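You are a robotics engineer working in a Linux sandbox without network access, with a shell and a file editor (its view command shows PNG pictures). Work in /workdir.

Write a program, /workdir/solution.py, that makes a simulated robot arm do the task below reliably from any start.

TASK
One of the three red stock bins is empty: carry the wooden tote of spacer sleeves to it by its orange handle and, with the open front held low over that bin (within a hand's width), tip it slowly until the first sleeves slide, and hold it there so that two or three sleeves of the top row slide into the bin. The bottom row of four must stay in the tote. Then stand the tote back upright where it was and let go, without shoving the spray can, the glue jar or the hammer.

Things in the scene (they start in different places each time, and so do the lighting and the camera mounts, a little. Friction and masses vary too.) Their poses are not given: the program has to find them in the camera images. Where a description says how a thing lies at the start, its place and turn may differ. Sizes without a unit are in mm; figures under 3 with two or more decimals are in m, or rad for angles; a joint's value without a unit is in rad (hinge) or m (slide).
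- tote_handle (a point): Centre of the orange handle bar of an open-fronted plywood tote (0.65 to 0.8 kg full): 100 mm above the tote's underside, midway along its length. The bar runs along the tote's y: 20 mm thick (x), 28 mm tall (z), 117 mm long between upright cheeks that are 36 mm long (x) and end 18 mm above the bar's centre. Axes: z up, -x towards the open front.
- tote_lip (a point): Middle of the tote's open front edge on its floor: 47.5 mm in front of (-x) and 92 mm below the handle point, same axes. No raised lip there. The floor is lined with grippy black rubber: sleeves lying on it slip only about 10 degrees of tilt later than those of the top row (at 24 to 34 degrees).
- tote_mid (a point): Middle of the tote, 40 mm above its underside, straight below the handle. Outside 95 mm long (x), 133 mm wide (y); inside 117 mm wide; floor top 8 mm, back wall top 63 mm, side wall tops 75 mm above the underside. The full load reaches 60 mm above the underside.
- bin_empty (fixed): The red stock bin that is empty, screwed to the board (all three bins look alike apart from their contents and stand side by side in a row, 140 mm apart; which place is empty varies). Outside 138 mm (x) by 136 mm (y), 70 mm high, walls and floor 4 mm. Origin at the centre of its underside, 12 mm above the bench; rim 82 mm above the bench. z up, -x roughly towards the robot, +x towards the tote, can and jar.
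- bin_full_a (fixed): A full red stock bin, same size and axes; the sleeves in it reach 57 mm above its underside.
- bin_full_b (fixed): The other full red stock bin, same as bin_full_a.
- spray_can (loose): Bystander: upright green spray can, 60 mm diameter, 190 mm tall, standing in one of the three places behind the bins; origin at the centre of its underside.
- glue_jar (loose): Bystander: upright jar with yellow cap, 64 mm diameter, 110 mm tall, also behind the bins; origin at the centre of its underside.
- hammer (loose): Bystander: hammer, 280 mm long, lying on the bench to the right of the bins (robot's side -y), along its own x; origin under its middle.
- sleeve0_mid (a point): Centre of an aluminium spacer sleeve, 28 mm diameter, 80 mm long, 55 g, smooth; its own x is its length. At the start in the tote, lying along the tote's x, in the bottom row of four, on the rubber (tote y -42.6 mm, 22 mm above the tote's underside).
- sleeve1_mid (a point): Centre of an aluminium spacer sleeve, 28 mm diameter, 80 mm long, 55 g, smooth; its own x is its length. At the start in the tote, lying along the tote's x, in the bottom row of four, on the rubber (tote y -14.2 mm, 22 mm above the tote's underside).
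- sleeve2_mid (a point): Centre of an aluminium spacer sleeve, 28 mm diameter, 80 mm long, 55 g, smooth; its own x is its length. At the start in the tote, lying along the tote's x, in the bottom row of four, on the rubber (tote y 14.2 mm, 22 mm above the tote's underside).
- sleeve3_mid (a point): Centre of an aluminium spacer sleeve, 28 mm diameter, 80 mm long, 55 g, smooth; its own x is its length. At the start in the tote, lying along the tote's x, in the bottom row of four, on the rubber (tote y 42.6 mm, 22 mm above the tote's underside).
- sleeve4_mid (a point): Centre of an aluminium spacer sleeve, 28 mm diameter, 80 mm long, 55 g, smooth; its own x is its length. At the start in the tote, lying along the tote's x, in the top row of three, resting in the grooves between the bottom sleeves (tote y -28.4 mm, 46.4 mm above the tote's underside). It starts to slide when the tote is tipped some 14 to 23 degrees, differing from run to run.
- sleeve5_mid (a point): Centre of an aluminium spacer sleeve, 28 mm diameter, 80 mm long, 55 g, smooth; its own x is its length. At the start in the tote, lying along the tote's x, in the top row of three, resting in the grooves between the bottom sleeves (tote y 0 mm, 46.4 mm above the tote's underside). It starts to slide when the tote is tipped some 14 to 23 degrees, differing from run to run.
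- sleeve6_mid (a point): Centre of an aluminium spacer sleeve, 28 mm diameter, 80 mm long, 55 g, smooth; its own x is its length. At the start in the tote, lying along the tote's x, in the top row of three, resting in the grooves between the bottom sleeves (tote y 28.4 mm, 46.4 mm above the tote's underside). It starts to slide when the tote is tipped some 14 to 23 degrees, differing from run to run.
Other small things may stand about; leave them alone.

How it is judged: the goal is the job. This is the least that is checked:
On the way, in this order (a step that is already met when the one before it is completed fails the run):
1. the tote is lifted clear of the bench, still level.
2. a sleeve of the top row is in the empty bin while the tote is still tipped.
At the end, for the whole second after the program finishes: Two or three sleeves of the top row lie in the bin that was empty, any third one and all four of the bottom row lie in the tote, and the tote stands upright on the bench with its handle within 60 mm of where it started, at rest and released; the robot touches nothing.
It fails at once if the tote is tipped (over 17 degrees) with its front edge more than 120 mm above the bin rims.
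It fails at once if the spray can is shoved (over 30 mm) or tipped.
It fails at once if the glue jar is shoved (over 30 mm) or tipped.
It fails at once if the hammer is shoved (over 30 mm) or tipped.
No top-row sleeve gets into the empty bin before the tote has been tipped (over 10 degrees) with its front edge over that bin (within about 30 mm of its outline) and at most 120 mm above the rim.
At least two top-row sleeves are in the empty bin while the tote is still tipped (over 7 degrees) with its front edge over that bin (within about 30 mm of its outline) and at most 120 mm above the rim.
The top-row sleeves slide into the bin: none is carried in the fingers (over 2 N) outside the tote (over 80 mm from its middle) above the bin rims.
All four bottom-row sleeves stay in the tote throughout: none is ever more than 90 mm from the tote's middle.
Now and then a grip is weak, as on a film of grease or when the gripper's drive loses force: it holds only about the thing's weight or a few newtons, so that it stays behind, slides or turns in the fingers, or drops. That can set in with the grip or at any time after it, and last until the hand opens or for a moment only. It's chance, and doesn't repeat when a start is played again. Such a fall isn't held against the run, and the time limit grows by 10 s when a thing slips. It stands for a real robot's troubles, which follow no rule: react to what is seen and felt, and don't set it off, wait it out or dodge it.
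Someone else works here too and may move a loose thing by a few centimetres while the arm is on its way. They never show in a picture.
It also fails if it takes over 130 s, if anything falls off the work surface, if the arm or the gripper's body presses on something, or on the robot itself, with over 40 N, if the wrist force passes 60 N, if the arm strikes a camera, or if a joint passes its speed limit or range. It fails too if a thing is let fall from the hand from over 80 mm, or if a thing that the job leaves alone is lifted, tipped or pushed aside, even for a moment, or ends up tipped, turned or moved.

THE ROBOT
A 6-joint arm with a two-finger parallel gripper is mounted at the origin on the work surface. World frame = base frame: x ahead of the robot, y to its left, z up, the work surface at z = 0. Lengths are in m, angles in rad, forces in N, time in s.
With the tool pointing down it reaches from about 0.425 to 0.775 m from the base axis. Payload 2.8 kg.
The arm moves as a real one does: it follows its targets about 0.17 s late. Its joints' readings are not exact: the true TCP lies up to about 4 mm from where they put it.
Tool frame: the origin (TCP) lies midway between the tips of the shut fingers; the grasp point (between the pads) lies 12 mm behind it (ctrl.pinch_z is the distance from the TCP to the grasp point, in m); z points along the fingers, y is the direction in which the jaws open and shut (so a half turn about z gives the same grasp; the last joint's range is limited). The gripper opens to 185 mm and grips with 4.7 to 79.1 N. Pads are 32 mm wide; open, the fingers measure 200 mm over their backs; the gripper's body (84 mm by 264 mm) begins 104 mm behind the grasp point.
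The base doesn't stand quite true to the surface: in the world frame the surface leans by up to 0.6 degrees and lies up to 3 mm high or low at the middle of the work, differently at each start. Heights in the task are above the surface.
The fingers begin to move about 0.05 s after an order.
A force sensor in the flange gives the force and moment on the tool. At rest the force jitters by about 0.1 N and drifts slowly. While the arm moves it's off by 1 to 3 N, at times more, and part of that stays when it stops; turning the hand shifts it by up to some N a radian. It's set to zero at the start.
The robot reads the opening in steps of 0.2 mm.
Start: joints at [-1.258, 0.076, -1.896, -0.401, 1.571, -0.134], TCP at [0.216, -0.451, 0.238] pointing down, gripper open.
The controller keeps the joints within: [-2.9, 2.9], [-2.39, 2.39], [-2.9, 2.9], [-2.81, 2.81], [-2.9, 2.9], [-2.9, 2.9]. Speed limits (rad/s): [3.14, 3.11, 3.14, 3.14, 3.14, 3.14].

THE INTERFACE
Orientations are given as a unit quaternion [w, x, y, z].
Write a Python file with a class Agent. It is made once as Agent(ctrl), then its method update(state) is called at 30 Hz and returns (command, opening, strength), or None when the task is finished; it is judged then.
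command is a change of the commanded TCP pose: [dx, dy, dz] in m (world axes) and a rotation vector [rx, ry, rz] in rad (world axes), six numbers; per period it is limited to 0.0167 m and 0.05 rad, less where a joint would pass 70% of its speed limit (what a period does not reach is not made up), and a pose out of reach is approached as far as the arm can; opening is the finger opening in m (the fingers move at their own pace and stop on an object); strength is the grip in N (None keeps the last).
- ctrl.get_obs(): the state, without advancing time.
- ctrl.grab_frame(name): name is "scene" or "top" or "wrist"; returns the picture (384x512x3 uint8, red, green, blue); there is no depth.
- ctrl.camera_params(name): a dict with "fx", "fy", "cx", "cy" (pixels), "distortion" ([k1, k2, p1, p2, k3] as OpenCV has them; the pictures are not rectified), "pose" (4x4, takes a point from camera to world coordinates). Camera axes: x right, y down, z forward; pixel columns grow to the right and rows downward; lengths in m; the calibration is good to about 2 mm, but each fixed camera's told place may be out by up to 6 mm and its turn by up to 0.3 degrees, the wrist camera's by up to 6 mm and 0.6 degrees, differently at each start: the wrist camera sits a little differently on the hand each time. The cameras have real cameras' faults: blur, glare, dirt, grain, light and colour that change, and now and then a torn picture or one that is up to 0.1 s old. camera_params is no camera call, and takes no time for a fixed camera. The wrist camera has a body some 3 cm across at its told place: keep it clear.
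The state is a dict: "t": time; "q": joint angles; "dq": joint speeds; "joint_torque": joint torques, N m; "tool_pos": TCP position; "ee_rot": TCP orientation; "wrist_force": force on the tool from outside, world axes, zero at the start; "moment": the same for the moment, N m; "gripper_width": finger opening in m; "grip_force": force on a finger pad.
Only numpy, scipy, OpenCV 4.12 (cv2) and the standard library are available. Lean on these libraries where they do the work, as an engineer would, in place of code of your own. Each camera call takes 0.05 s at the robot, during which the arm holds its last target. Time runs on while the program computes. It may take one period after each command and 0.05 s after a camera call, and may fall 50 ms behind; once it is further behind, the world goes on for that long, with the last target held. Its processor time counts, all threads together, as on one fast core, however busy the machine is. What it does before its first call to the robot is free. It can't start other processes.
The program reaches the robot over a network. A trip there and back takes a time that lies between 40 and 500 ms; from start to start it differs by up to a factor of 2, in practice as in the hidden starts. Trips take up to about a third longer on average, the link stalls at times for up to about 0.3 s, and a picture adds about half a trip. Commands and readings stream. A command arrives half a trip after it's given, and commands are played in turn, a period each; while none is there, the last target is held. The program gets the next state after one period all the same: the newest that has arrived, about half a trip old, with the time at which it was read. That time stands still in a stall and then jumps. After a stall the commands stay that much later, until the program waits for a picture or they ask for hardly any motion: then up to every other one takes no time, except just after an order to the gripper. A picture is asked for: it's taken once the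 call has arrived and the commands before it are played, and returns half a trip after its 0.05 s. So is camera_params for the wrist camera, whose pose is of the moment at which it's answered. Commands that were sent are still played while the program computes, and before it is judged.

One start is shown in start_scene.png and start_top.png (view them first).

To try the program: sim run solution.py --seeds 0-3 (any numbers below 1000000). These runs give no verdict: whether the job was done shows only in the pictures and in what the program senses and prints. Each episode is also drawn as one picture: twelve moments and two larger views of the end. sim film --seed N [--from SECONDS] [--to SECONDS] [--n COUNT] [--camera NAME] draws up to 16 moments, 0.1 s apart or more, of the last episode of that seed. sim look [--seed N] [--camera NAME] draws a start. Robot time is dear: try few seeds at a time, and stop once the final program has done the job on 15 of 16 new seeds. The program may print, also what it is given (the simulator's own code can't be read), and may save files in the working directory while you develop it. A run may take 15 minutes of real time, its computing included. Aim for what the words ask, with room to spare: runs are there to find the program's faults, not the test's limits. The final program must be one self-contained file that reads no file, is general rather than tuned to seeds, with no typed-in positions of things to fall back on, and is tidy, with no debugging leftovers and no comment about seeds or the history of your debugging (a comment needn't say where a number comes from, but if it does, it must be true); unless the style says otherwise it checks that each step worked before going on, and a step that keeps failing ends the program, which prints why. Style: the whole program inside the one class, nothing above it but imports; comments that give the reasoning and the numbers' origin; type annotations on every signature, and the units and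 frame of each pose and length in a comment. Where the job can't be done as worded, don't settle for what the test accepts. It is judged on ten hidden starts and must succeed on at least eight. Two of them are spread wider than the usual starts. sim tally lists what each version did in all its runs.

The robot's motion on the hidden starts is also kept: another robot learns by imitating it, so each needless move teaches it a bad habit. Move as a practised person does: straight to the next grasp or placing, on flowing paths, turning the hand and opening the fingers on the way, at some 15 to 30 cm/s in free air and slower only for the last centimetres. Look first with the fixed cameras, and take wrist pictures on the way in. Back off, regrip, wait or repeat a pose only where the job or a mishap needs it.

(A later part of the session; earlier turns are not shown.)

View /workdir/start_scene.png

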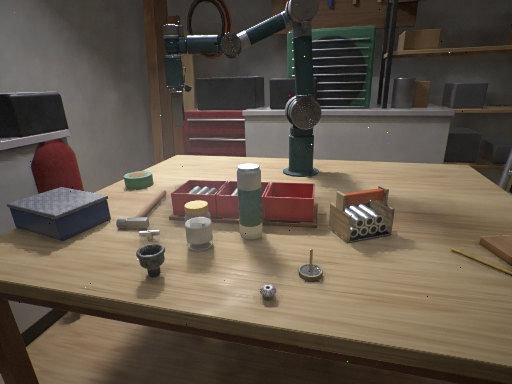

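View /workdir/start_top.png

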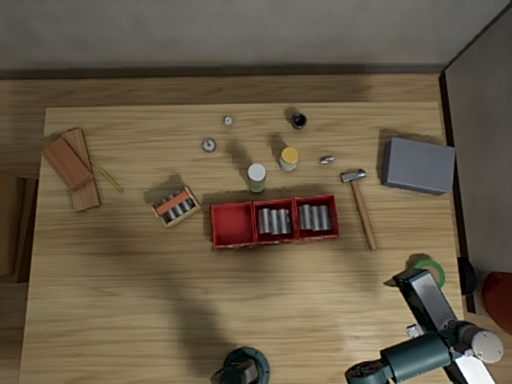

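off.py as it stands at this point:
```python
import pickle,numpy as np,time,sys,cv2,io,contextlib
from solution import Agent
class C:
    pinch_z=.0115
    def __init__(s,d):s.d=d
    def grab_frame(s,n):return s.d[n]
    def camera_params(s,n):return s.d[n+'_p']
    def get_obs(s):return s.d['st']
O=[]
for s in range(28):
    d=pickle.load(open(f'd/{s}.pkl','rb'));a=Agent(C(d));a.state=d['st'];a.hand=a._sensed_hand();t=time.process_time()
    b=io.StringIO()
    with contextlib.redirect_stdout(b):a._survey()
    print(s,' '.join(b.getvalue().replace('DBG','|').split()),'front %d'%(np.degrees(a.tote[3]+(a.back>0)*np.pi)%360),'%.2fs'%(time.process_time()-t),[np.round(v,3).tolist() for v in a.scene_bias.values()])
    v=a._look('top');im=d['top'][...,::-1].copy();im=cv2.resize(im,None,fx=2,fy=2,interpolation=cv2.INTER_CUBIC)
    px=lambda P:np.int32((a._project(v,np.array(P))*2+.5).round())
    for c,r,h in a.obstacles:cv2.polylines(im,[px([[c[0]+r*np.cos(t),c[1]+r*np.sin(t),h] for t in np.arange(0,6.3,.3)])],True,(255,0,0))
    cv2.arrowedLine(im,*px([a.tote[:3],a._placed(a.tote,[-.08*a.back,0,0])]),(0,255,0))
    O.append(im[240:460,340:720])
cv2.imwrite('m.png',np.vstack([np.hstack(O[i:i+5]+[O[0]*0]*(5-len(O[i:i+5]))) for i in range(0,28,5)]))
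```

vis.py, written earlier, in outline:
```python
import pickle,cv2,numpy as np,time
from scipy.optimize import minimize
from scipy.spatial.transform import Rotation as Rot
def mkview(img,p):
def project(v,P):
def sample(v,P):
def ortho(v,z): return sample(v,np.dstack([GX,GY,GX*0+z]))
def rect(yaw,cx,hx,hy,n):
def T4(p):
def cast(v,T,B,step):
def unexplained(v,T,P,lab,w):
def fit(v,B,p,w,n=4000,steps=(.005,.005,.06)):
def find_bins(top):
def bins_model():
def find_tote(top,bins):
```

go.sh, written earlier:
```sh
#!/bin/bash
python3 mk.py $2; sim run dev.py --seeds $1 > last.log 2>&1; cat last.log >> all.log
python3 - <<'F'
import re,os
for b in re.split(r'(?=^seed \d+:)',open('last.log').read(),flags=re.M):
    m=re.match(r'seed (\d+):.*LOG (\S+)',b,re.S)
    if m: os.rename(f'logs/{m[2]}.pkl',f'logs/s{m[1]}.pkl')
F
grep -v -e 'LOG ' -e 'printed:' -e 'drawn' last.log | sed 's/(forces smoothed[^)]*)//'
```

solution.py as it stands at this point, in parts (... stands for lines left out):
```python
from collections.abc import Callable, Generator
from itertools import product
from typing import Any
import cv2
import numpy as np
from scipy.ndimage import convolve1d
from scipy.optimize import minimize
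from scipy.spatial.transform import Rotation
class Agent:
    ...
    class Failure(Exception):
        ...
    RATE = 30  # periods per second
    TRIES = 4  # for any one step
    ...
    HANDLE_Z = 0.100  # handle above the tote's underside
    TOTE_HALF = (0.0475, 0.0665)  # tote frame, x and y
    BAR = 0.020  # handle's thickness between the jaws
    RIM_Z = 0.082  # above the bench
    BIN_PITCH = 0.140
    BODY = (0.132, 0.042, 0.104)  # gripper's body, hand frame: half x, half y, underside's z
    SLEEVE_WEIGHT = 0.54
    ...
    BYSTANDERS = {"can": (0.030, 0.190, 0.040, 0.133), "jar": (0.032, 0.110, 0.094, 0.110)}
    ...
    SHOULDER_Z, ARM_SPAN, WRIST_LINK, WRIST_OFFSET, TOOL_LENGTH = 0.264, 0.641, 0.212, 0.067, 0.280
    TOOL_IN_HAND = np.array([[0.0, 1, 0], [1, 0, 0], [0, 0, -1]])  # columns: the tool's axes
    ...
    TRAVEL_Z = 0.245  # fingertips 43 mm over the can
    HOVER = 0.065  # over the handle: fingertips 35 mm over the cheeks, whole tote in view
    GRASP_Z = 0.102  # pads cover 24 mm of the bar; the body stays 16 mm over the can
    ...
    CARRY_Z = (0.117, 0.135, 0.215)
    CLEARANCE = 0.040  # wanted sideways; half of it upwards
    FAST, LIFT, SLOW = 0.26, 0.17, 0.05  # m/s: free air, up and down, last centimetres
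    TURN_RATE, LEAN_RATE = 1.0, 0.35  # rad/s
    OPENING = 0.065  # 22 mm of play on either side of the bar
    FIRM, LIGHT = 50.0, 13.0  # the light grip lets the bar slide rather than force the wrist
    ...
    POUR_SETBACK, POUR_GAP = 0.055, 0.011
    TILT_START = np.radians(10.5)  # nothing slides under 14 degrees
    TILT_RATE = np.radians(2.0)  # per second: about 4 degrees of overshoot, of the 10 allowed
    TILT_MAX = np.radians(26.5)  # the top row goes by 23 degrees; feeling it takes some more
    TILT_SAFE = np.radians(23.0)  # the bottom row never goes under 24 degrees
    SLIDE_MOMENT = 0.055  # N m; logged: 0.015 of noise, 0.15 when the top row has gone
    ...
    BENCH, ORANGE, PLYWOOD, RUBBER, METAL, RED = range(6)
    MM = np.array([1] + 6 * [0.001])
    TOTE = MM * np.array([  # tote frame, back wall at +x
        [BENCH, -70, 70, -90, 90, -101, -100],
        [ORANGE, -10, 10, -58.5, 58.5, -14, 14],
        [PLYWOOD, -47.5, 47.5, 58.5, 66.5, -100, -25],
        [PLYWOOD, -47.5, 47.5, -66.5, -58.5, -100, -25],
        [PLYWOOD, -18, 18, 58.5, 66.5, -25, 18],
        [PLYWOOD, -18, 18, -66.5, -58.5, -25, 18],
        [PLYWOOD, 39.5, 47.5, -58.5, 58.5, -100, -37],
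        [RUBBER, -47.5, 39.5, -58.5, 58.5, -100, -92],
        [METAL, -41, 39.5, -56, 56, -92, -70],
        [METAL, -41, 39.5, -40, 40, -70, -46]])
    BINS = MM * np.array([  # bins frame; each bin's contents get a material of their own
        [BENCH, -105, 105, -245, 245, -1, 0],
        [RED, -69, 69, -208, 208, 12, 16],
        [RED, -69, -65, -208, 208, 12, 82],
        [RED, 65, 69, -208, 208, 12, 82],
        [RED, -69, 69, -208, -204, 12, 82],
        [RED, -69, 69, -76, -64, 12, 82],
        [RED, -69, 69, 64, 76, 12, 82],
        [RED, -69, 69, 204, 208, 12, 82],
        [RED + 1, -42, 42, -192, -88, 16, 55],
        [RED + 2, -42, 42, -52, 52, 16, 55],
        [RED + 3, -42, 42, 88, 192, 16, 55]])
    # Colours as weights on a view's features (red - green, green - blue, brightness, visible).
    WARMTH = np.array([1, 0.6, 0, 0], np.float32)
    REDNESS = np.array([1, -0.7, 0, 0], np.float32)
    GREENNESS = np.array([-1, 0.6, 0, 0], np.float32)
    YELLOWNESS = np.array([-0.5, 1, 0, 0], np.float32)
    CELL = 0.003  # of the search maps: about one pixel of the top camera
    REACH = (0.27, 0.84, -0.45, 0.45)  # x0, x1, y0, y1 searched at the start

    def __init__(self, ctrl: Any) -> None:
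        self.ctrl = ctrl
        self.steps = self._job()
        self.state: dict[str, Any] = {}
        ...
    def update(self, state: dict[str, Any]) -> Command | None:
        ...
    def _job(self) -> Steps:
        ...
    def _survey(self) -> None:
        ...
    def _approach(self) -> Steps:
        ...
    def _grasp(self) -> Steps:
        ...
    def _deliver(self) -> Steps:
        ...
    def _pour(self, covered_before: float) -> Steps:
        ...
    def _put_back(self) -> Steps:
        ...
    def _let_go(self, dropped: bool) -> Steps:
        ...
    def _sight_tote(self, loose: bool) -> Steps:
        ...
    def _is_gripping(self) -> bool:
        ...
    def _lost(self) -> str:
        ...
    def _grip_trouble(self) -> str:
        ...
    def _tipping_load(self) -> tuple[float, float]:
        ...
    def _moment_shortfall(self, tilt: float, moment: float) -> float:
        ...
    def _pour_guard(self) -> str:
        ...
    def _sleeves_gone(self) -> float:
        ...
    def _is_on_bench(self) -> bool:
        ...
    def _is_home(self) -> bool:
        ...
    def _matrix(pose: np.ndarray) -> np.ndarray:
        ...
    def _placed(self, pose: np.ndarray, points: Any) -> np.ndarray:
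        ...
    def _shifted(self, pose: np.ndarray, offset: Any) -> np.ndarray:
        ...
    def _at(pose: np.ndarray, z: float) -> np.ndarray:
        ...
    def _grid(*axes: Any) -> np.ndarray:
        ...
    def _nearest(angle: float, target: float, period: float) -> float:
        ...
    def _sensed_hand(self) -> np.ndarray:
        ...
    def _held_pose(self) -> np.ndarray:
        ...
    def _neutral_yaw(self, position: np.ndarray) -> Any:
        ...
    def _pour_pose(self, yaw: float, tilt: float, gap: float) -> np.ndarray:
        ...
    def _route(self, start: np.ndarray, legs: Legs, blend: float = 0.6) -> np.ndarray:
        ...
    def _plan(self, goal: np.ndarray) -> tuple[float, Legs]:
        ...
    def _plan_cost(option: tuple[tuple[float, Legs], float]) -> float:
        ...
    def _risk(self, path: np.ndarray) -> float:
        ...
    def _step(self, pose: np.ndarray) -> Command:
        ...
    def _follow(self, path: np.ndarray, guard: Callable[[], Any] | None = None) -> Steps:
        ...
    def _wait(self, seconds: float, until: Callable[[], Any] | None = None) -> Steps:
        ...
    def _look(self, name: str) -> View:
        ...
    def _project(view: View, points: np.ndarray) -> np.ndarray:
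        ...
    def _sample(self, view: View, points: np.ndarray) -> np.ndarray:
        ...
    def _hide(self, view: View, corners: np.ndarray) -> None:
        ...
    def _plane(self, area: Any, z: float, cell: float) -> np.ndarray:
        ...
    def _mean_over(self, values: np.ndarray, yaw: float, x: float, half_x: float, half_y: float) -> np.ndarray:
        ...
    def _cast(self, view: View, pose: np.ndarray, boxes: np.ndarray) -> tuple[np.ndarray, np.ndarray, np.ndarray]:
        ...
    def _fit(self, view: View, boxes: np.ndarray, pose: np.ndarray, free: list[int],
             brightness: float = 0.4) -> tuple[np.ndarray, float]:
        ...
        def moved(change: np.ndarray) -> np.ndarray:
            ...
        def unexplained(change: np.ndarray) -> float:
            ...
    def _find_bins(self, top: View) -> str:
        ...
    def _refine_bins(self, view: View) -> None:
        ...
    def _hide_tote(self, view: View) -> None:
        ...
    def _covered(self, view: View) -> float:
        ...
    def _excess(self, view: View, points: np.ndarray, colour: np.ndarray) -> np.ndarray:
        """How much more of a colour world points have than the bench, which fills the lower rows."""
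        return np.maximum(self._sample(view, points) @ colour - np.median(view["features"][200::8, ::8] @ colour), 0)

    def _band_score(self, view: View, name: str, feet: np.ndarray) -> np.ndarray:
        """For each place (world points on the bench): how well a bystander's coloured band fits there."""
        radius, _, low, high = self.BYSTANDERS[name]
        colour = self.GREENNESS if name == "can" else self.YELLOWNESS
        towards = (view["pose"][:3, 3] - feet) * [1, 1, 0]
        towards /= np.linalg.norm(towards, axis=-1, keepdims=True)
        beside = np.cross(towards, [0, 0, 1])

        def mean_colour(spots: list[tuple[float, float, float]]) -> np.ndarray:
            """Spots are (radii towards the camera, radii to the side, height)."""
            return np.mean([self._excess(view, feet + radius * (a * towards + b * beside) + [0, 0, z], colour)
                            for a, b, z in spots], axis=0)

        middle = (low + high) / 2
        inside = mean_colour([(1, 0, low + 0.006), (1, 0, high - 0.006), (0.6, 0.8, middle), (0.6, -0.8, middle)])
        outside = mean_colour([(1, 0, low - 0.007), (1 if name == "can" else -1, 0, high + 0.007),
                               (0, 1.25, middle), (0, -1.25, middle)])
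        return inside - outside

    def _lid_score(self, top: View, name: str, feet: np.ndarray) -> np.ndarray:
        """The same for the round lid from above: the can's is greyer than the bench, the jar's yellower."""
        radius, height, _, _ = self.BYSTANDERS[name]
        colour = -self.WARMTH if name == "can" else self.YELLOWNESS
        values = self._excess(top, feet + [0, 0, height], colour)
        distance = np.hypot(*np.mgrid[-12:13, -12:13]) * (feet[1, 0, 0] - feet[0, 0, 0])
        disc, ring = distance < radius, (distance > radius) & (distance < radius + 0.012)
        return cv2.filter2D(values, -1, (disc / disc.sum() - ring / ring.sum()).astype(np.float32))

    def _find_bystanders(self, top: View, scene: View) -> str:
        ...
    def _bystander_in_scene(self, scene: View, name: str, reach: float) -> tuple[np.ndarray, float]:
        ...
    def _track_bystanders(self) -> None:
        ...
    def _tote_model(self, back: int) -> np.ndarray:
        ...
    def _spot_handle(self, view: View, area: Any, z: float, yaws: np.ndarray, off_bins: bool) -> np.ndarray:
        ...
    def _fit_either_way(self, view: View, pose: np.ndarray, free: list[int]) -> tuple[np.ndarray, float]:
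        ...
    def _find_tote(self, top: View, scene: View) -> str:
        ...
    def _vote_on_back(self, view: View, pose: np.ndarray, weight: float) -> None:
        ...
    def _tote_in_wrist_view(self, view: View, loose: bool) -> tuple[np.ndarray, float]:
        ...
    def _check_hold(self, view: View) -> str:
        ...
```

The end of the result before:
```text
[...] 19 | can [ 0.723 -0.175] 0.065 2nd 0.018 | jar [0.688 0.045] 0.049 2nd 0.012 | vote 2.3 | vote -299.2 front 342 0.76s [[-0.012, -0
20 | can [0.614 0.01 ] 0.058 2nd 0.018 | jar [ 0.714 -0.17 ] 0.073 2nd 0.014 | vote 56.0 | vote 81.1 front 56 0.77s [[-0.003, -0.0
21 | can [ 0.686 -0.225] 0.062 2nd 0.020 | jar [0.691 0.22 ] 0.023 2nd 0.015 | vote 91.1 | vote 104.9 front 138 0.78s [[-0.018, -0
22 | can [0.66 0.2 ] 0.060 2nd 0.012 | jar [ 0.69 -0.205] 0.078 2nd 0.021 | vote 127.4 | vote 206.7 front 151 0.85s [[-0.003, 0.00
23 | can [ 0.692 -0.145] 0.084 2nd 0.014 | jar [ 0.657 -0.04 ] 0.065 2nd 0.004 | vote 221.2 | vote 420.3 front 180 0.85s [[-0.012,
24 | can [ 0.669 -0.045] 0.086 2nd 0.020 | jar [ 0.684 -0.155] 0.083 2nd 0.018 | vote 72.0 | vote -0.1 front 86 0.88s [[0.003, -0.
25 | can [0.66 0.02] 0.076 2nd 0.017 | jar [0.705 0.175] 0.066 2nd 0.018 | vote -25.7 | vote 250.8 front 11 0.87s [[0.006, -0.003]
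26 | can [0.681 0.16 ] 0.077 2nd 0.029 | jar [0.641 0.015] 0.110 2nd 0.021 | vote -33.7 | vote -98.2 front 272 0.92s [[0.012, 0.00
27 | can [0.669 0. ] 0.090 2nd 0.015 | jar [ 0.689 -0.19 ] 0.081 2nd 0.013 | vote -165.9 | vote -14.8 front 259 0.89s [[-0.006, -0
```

```bash
cd /workdir; python3 - <<'E'
s=open('solution.py').read()
s=s.replace('''    GREENNESS = np.array([-1, 0.6, 0, 0], np.float32)
    YELLOWNESS = np.array([-0.5, 1, 0, 0], np.float32)
''','''    # Of these the weaker row counts, so that neither yellow nor blue passes for green.
    GREEN = np.array([[-1, 0, 0, 0], [-1, 0.6, 0, 0]], np.float32)
    YELLOW = np.array([[-0.5, 1, 0, 0], [0.3, 1, 0, 0]], np.float32)
''')
s=s.replace("self.GREENNESS","self.GREEN").replace("self.YELLOWNESS","self.YELLOW").replace("-self.WARMTH if","-self.WARMTH[None] if")
s=s.replace('''        return np.maximum(self._sample(view, points) @ colour - np.median(view["features"][200::8, ::8] @ colour), 0)''','''        excess = self._sample(view, points) - np.median(view["features"][200::16, ::16], axis=(0, 1))
        return np.maximum(np.min([excess @ row for row in colour], axis=0), 0)''')
open('solution.py','w').write(s)
E
OMP_NUM_THREADS=1 OPENBLAS_NUM_THREADS=1 python3 off.py | sed 's/| bins[^|]*//; s/| tote.*//' | cut -c1-130; ./go.sh 0-3
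```

```text
0 | can [0.695 0.22 ] 0.042 2nd 0.015 | jar [ 0.66 -0.165] 0.065 2nd 0.009 
1 | can [ 0.703 -0.04 ] 0.066 2nd 0.031 | jar [ 0.643 -0.19 ] 0.081 2nd 0.008 
2 | can [ 0.633 -0.01 ] 0.073 2nd 0.024 | jar [0.663 0.21 ] 0.072 2nd 0.012 
3 | can [0.693 0.125] 0.070 2nd 0.026 | jar [ 0.648 -0.15 ] 0.073 2nd 0.006 
4 | can [ 0.667 -0.18 ] 0.056 2nd 0.013 | jar [0.632 0.02 ] 0.050 2nd 0.013 
5 | can [ 0.662 -0.145] 0.081 2nd 0.030 | jar [0.702 0.225] 0.075 2nd 0.008 
6 | can [0.67 0.01] 0.069 2nd 0.017 | jar [ 0.71 -0.155] 0.082 2nd 0.012 
7 | can [0.712 0.17 ] 0.083 2nd 0.017 | jar [ 0.652 -0.18 ] 0.080 2nd 0.008 
8 | can [0.691 0.2 ] 0.068 2nd 0.022 | jar [ 0.656 -0.22 ] 0.069 2nd 0.007 
9 | can [0.676 0.03 ] 0.063 2nd 0.013 | jar [0.641 0.215] 0.049 2nd 0.015 
10 | can [ 0.666 -0.02 ] 0.072 2nd 0.019 | jar [ 0.691 -0.19 ] 0.096 2nd 0.006 
11 | can [ 0.697 -0.015] 0.043 2nd 0.017 | jar [ 0.702 -0.15 ] 0.067 2nd 0.015 
12 | can [0.769 0.135] 0.067 2nd 0.017 | jar [0.634 0.215] 0.075 2nd 0.007 
13 | can [ 0.645 -0.01 ] 0.083 2nd 0.013 | jar [ 0.645 -0.19 ] 0.085 2nd 0.011 
14 | can [ 0.707 -0.18 ] 0.043 2nd 0.036 | jar [0.737 0.21 ] 0.079 2nd 0.006 
15 | can [0.642 0.195] 0.081 2nd 0.026 | jar [0.652 0.03 ] 0.078 2nd 0.007 
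16 | can [ 0.646 -0.155] 0.043 2nd 0.010 | jar [0.641 0.18 ] 0.076 2nd 0.011 
17 | can [ 0.675 -0.15 ] 0.069 2nd 0.033 | jar [0.705 0.025] 0.086 2nd 0.009 
18 | can [0.683 0.175] 0.052 2nd 0.013 | jar [0.698 0.02 ] 0.059 2nd 0.007 
19 | can [ 0.723 -0.175] 0.063 2nd 0.015 | jar [0.688 0.045] 0.049 2nd 0.008 
20 | can [0.614 0.01 ] 0.051 2nd 0.016 | jar [ 0.714 -0.17 ] 0.072 2nd 0.013 
21 | can [ 0.686 -0.225] 0.061 2nd 0.020 | jar [0.691 0.225] 0.024 2nd 0.005 
22 | can [0.66 0.205] 0.057 2nd 0.011 | jar [ 0.69 -0.205] 0.078 2nd 0.007 
23 | can [ 0.692 -0.145] 0.081 2nd 0.013 | jar [ 0.657 -0.04 ] 0.064 2nd 0.004 
24 | can [ 0.669 -0.045] 0.086 2nd 0.018 | jar [ 0.684 -0.155] 0.080 2nd 0.007 
25 | can [0.66 0.02] 0.074 2nd 0.016 | jar [0.705 0.175] 0.067 2nd 0.008 
26 | can [0.681 0.16 ] 0.071 2nd 0.021 | jar [0.646 0.015] 0.095 2nd 0.009 
27 | can [0.669 0. ] 0.086 2nd 0.013 | jar [ 0.689 -0.19 ] 0.069 2nd 0.005 
seed 0: ran (54.95 s, 0.78 s of it while the program computed)
  peaks : {'wrist_N': 9.31, 'joint_speed': 0.21}
    DBG bins [ 0.44  -0.116  0.    -0.119  0.     0.   ] q 0.79 [-0.02  0.29 -0.02]
    DBG can [0.69  0.215] 0.040 2nd 0.011
    DBG jar [ 0.66  -0.165] 0.075 2nd 0.009
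    DBG tote [ 0.642  0.104  0.1   -0.236  0.     0.   ] q 0.59
    DBG vote 134.2
    DBG vote 172.0
    DBG sight [ 0.6351  0.0961  0.0923 -0.2109  0.      0.    ] q 0.77 d [-0.0073 -0.008  -0.0077  0.0252  0.      0.    ]
    DBG vote -18.5
    DBG track can [0.004 0.001] 0.057
    DBG track jar [0.004 0.001] 0.092
    DBG hold [ 0.003  -0.0016 -0.013 ] q 0.79
    Grip slipping at 15.6 s: looking for the tote.
    DBG sight [ 0.638   0.0972  0.1007 -0.2083  0.      0.    ] q 0.73 d [ 0.0028  0.0016  0.0165  0.0025  0.0003 -0.0019]
    DBG vote -7.3
    DBG track can [0.004 0.001] 0.062
    DBG track jar [ 0.004 -0.002] 0.103
    DBG hold [ 0.0033 -0.0035 -0.033 ] q 0.76
    Grip slipping at 27.4 s: looking for the tote.
    DBG sight [ 0.6383  0.0985  0.1031 -0.2077  0.      0.    ] q 0.73 d [ 0.003   0.0028  0.0175  0.0031  0.0005 -0.002 ]
    DBG vote 2.2
    DBG track can [0.001 0.001] 0.049
    DBG track jar [ 0.004 -0.002] 0.086
    DBG hold [ 0.0034 -0.0033 -0.0386] q 0.76
    Grip slipping at 39.7 s: looking for the tote.
    DBG sight [ 0.6386  0.0987  0.102  -0.2016  0.      0.    ] q 0.76 d [ 0.0033  0.003   0.0177  0.0092  0.0003 -0.0019]
    DBG vote 4.3
    DBG track can [ 0.004 -0.002] 0.052
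    DBG track jar [ 0.004 -0.002] 0.098
    DBG hold [ 0.0032 -0.0041 -0.0407] q 0.76
    Grip slipping at 51.9 s: looking for the tote.
    DBG sight [ 0.6389  0.0988  0.1066 -0.2046  0.      0.    ] q 0.72 d [ 0.0037  0.0031  0.0215  0.0062  0.0003 -0.0019]
    DBG vote -8.5
    Stopped: the tote keeps slipping
seed 1: ran (26.83 s, 0.45 s of it while the program computed)
  peaks : {'wrist_N': 8.91, 'joint_speed': 0.22}
    DBG bins [0.423 0.028 0.    0.099 0.    0.   ] q 0.82 [-0.04 -0.03  0.28]
    DBG can [ 0.703 -0.04 ] 0.065 2nd 0.032
    DBG jar [ 0.643 -0.19 ] 0.080 2nd 0.008
    DBG tote [ 0.613  0.07   0.1   -2.503  0.     0.   ] q 0.71
    DBG vote -129.6
    DBG vote -274.3
    DBG sight [ 0.6161  0.0647  0.0964 -2.4739  0.      0.    ] q 0.87 d [ 0.0031 -0.0052 -0.0036  0.0289  0.      0.    ]
    DBG vote -6.5
    DBG track can [-0.002 -0.002] 0.065
    DBG track jar [ 0.001 -0.002] 0.082
    DBG hold [-0.003  -0.0012 -0.0058] q 0.78
    DBG vote -6.0
    DBG refine [-0.004  -0.0087  0.    ] 0.009 q 0.80
    DBG track can [-0.002 -0.002] 0.064
    DBG track jar [ 0.001 -0.002] 0.088
    Held at 22.5 degrees: about 2.6 sleeves lighter, 49% of the bin's floor covered.
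    DBG hold [0. 0. 0.] q 0.00
    DBG sight [ 0.6192  0.0679  0.0943 -2.4684  0.      0.    ] q 0.89 d [ 0.0025  0.003  -0.0038  0.0044 -0.001  -0.0024]
    DBG vote -39.3
    Done: sleeves poured, tote back in its place.
seed 2: ran (26.25 s, 0.45 s of it while the program computed)
  peaks : {'wrist_N': 9.85, 'joint_speed': 0.24}
    DBG bins [ 0.458  0.099  0.    -0.1    0.     0.   ] q 0.74 [-0.02 -0.02  0.24]
    DBG can [ 0.633 -0.01 ] 0.074 2nd 0.025
    DBG jar [0.663 0.21 ] 0.070 2nd 0.011
    DBG tote [ 0.613 -0.252  0.1   -2.475  0.     0.   ] q 0.70
    DBG vote -35.3
    DBG vote -403.6
    DBG sight [ 0.6019 -0.2502  0.0943 -2.4666  0.      0.    ] q 0.84 d [-0.0108  0.0018 -0.0057  0.0086  0.      0.    ]
    DBG vote -0.4
    DBG track can [0.001 0.001] 0.076
    DBG track jar [ 0.001 -0.002] 0.079
    DBG hold [ 0.0016  0.0009 -0.0012] q 0.63
    DBG vote -89.1
    DBG refine [-0.0119 -0.0058  0.    ] -0.008 q 0.79
    DBG track can [0.001 0.001] 0.077
    DBG track jar [ 0.001 -0.002] 0.080
    Held at 19.0 degrees: about 3.0 sleeves lighter, 40% of the bin's floor covered.
    DBG hold [-0. -0. -0.] q 0.00
    DBG sight [ 0.6002 -0.2523  0.0929 -2.4636  0.      0.    ] q 0.85 d [-0.0022 -0.0015 -0.0032  0.0027  0.0002 -0.0033]
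    DBG vote -21.3
    Done: sleeves poured, tote back in its place.
seed 3: ran (25.77 s, 0.53 s of it while the program computed)
  peaks : {'wrist_N': 9.0, 'joint_speed': 0.24}
    DBG bins [ 0.423 -0.069  0.     0.016  0.     0.   ] q 0.80 [ 0.3  -0.03 -0.03]
    DBG can [0.693 0.125] 0.069 2nd 0.027
    DBG jar [ 0.648 -0.15 ] 0.073 2nd 0.006
    DBG tote [ 0.614  0.     0.1   -1.912  0.     0.   ] q 0.70
    DBG vote 26.1
    DBG vote 85.4
    DBG sight [ 0.6115  0.0039  0.0911 -1.8938  0.      0.    ] q 0.91 d [-0.0029  0.0037 -0.0089  0.0183  0.      0.    ]
    DBG vote -13.4
    DBG track can [ 0.001 -0.002] 0.105
    DBG track jar [-0.002  0.001] 0.079
    DBG hold [ 0.0011 -0.0001  0.0008] q 0.85
    DBG vote 22.5
    DBG refine [-0.002   0.0096  0.    ] 0.011 q 0.80
    DBG track can [ 0.001 -0.002] 0.101
    DBG track jar [-0.002  0.001] 0.080
    Held at 22.0 degrees: about 2.9 sleeves lighter, 39% of the bin's floor covered.
    DBG hold [-0. -0. -0.] q 0.00
    DBG sight [ 0.6121  0.0021  0.0949 -1.8915  0.      0.    ] q 0.91 d [-0.     -0.0008  0.0024  0.0024  0.0006 -0.0033]
    DBG vote 10.7
    Done: sleeves poured, tote back in its place.
4 run
```

```bash
cd /workdir; cat > rep.py <<'E'
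import pickle,numpy as np,cv2,sys,io,contextlib
from solution import Agent
from vis import draw
np.set_printoptions(linewidth=200,suppress=True)
class C:
    pinch_z=.0115
    def grab_frame(s,n):return s.p[2]
    def camera_params(s,n):return s.pp[n]
    def get_obs(s):return s.p[4]
def views(seed,name='wrist'):
    L,P,pp,tr=pickle.load(open(f'logs/s{seed}.pkl','rb'));c=C();c.pp=pp;a=Agent(c);a.state=L[0]
    a.wrist_camera=dict(pp['wrist']);a.wrist_camera['pose']=np.linalg.inv(a._matrix(a._sensed_hand()))@pp['wrist']['pose']
    for p in P:
        if p[0]!=name:continue
        c.p=p
        for k,v in p[5].items():setattr(a,k,v.copy() if v.ndim else int(v))
        yield a,a._look(name),p
def crop(a,v,p,pose,B):
    im=cv2.resize(p[2][100:290,160:350,::-1],None,fx=2.5,fy=2.5,interpolation=cv2.INTER_CUBIC)
    draw(im,v,a._matrix(pose),B,k=2.5,off=np.array([160,100]));return im
if __name__=='__main__':
    O=[]
    for s in sys.argv[1:]:
        for i,(a,v,p) in enumerate(views(s)):
            if i>3:break
            B=a._tote_model(a.back)
            if i in(0,3) or a._sensed_hand()[2]<.2:pose,q=a._tote_in_wrist_view(v,False)
            else:pose,q=a._fit(v,B[1:],a._held_pose(),[0,1,2])
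            O.append(crop(a,v,p,pose,B[1:7]))
    cv2.imwrite('m.png',np.vstack([np.hstack(O[i:i+4]) for i in range(0,len(O),4)]))
E
python3 rep.py 0 1 2 3
```

View /workdir/m.png

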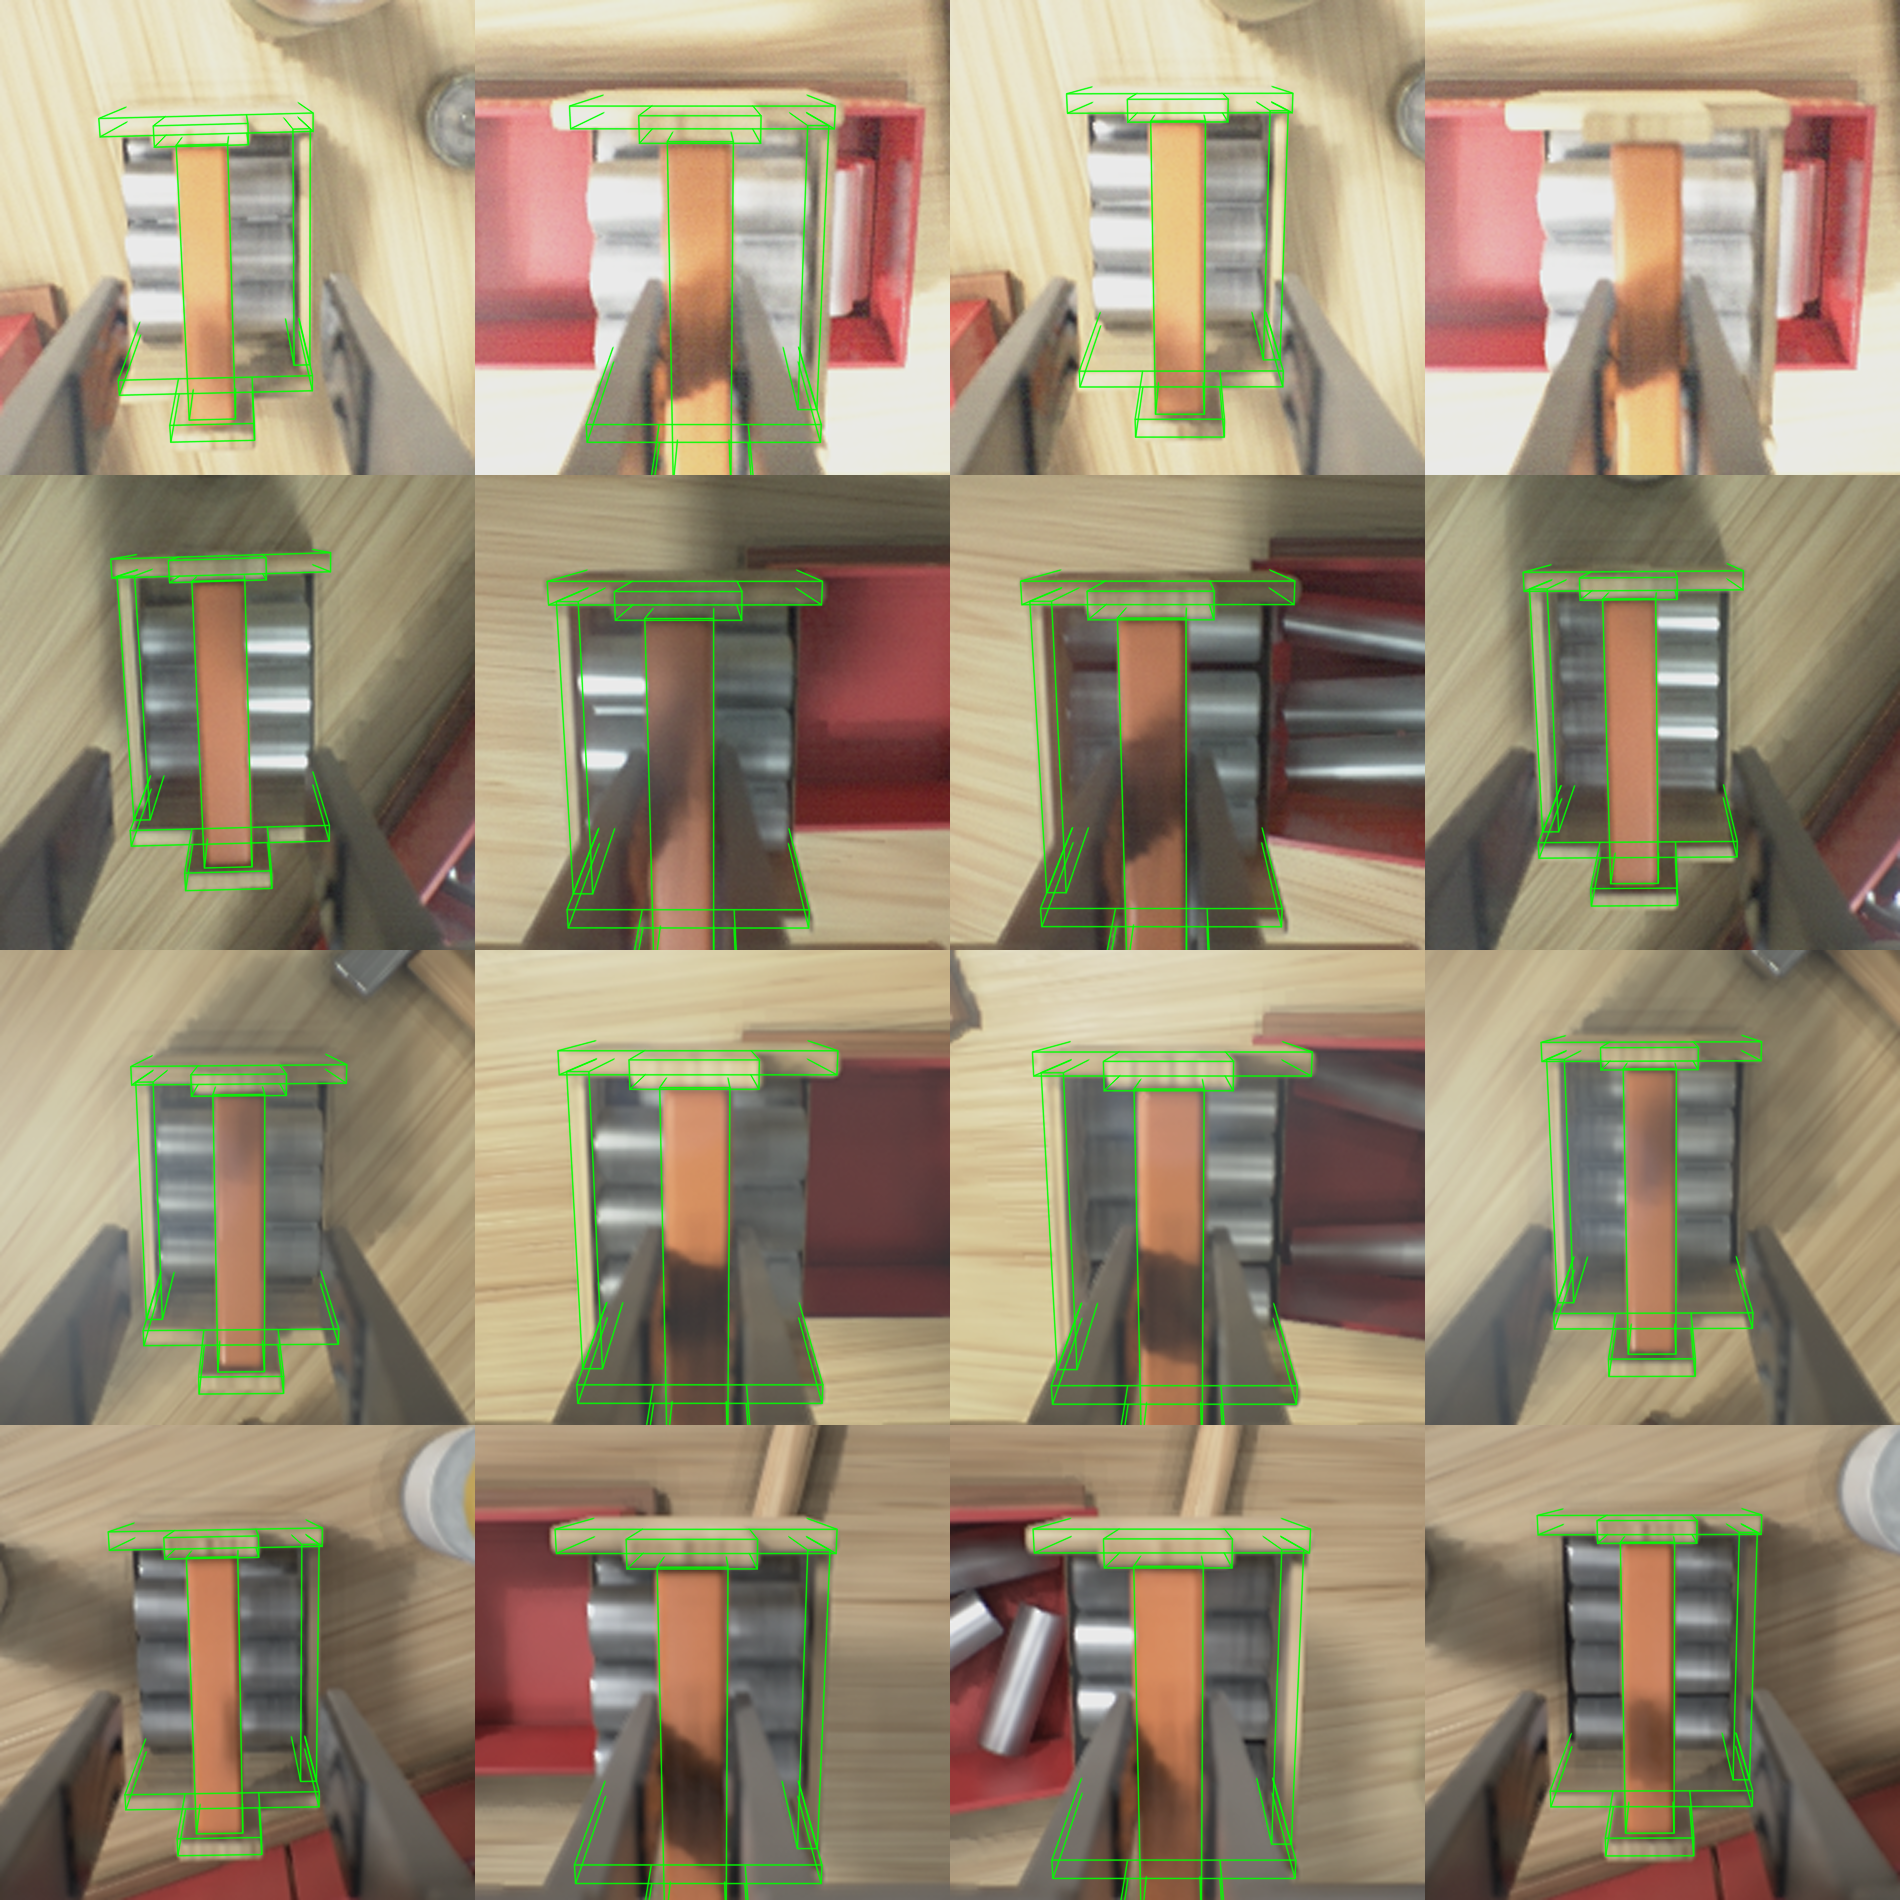

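```bash
cd /workdir; cat > t1.py <<'E'
from rep import *
import itertools
seeds=sys.argv[1:]
D={s:[(v,p) for a,v,p in views(s)] for s in seeds}
A={s:next(views(s))[0] for s in seeds}
base=Agent.TOTE.copy()
for fr,br,rep in itertools.product((-41,-44),(.4,.15,.8),(1,)):
    T=base.copy();T[8:,1]=fr/1e3;T[8:,2]=(fr+80.5)/1e3;Agent.TOTE=T;out=[]
    for s in seeds:
        a=A[s];o=[]
        for v,p in D[s][:6]:
            a.state=p[4];a.back=int(p[5]['back']);B=a._tote_model(a.back);h=a._sensed_hand()
            if p[4]['gripper_width']>.03:
                a.tote=p[5]['tote'].copy();a.tote[2]=.1
                g=a._spot_handle(v,[h[0]-.1,h[0]+.1,h[1]-.1,h[1]+.1],.1,h[3]+np.radians([-10,0,10]),False)
                pose,q=a._fit(v,B,g,[0,1,2,3],br);o.append('S%.0f'%(pose[2]*1e3))
            else:
                pose,q=a._fit(v,B,a._shifted(h,[0,0,-.004]),[0,1,2],br);o.append('h%.0f'%(((pose[:3]-h[:3])@a._matrix(h)[:3,2])*1e3+104))
        out.append(' '.join(o))
    print(fr,br,' | '.join(out))
E
OMP_NUM_THREADS=1 python3 t1.py 0 1 2 3; python3 plot.py logs/s2.pkl
```

View /workdir/m.png

```text
-41 0.4 S93 h95 S101 h5 S102 h10 | S97 h93 h83 S94 | S94 h-137 h-208 S94 | S95 h93 h86 S97
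-41 0.15 S93 h96 S100 h5 S102 h-2 | S97 h90 h82 S95 | S95 h-133 h-167 S95 | S94 h96 h84 S97
-41 0.8 S91 h97 S100 h5 S103 h3 | S96 h93 h90 S93 | S95 h-434 h-410 S93 | S94 h97 h89 S97
-44 0.4 S86 h11 S93 h5 S100 h4 | S96 h76 h83 S92 | S92 h-608 h-303 S91 | S90 h-419 h-313 S97
-44 0.15 S86 h14 S93 h3 S100 h3 | S96 h77 h76 S92 | S92 h-128 h-165 S91 | S90 h-580 h-431 S95
-44 0.8 S84 h11 S93 h5 S100 h3 | S96 h76 h85 S92 | S92 h-144 h-646 S91 | S88 h-572 h76 S95
```

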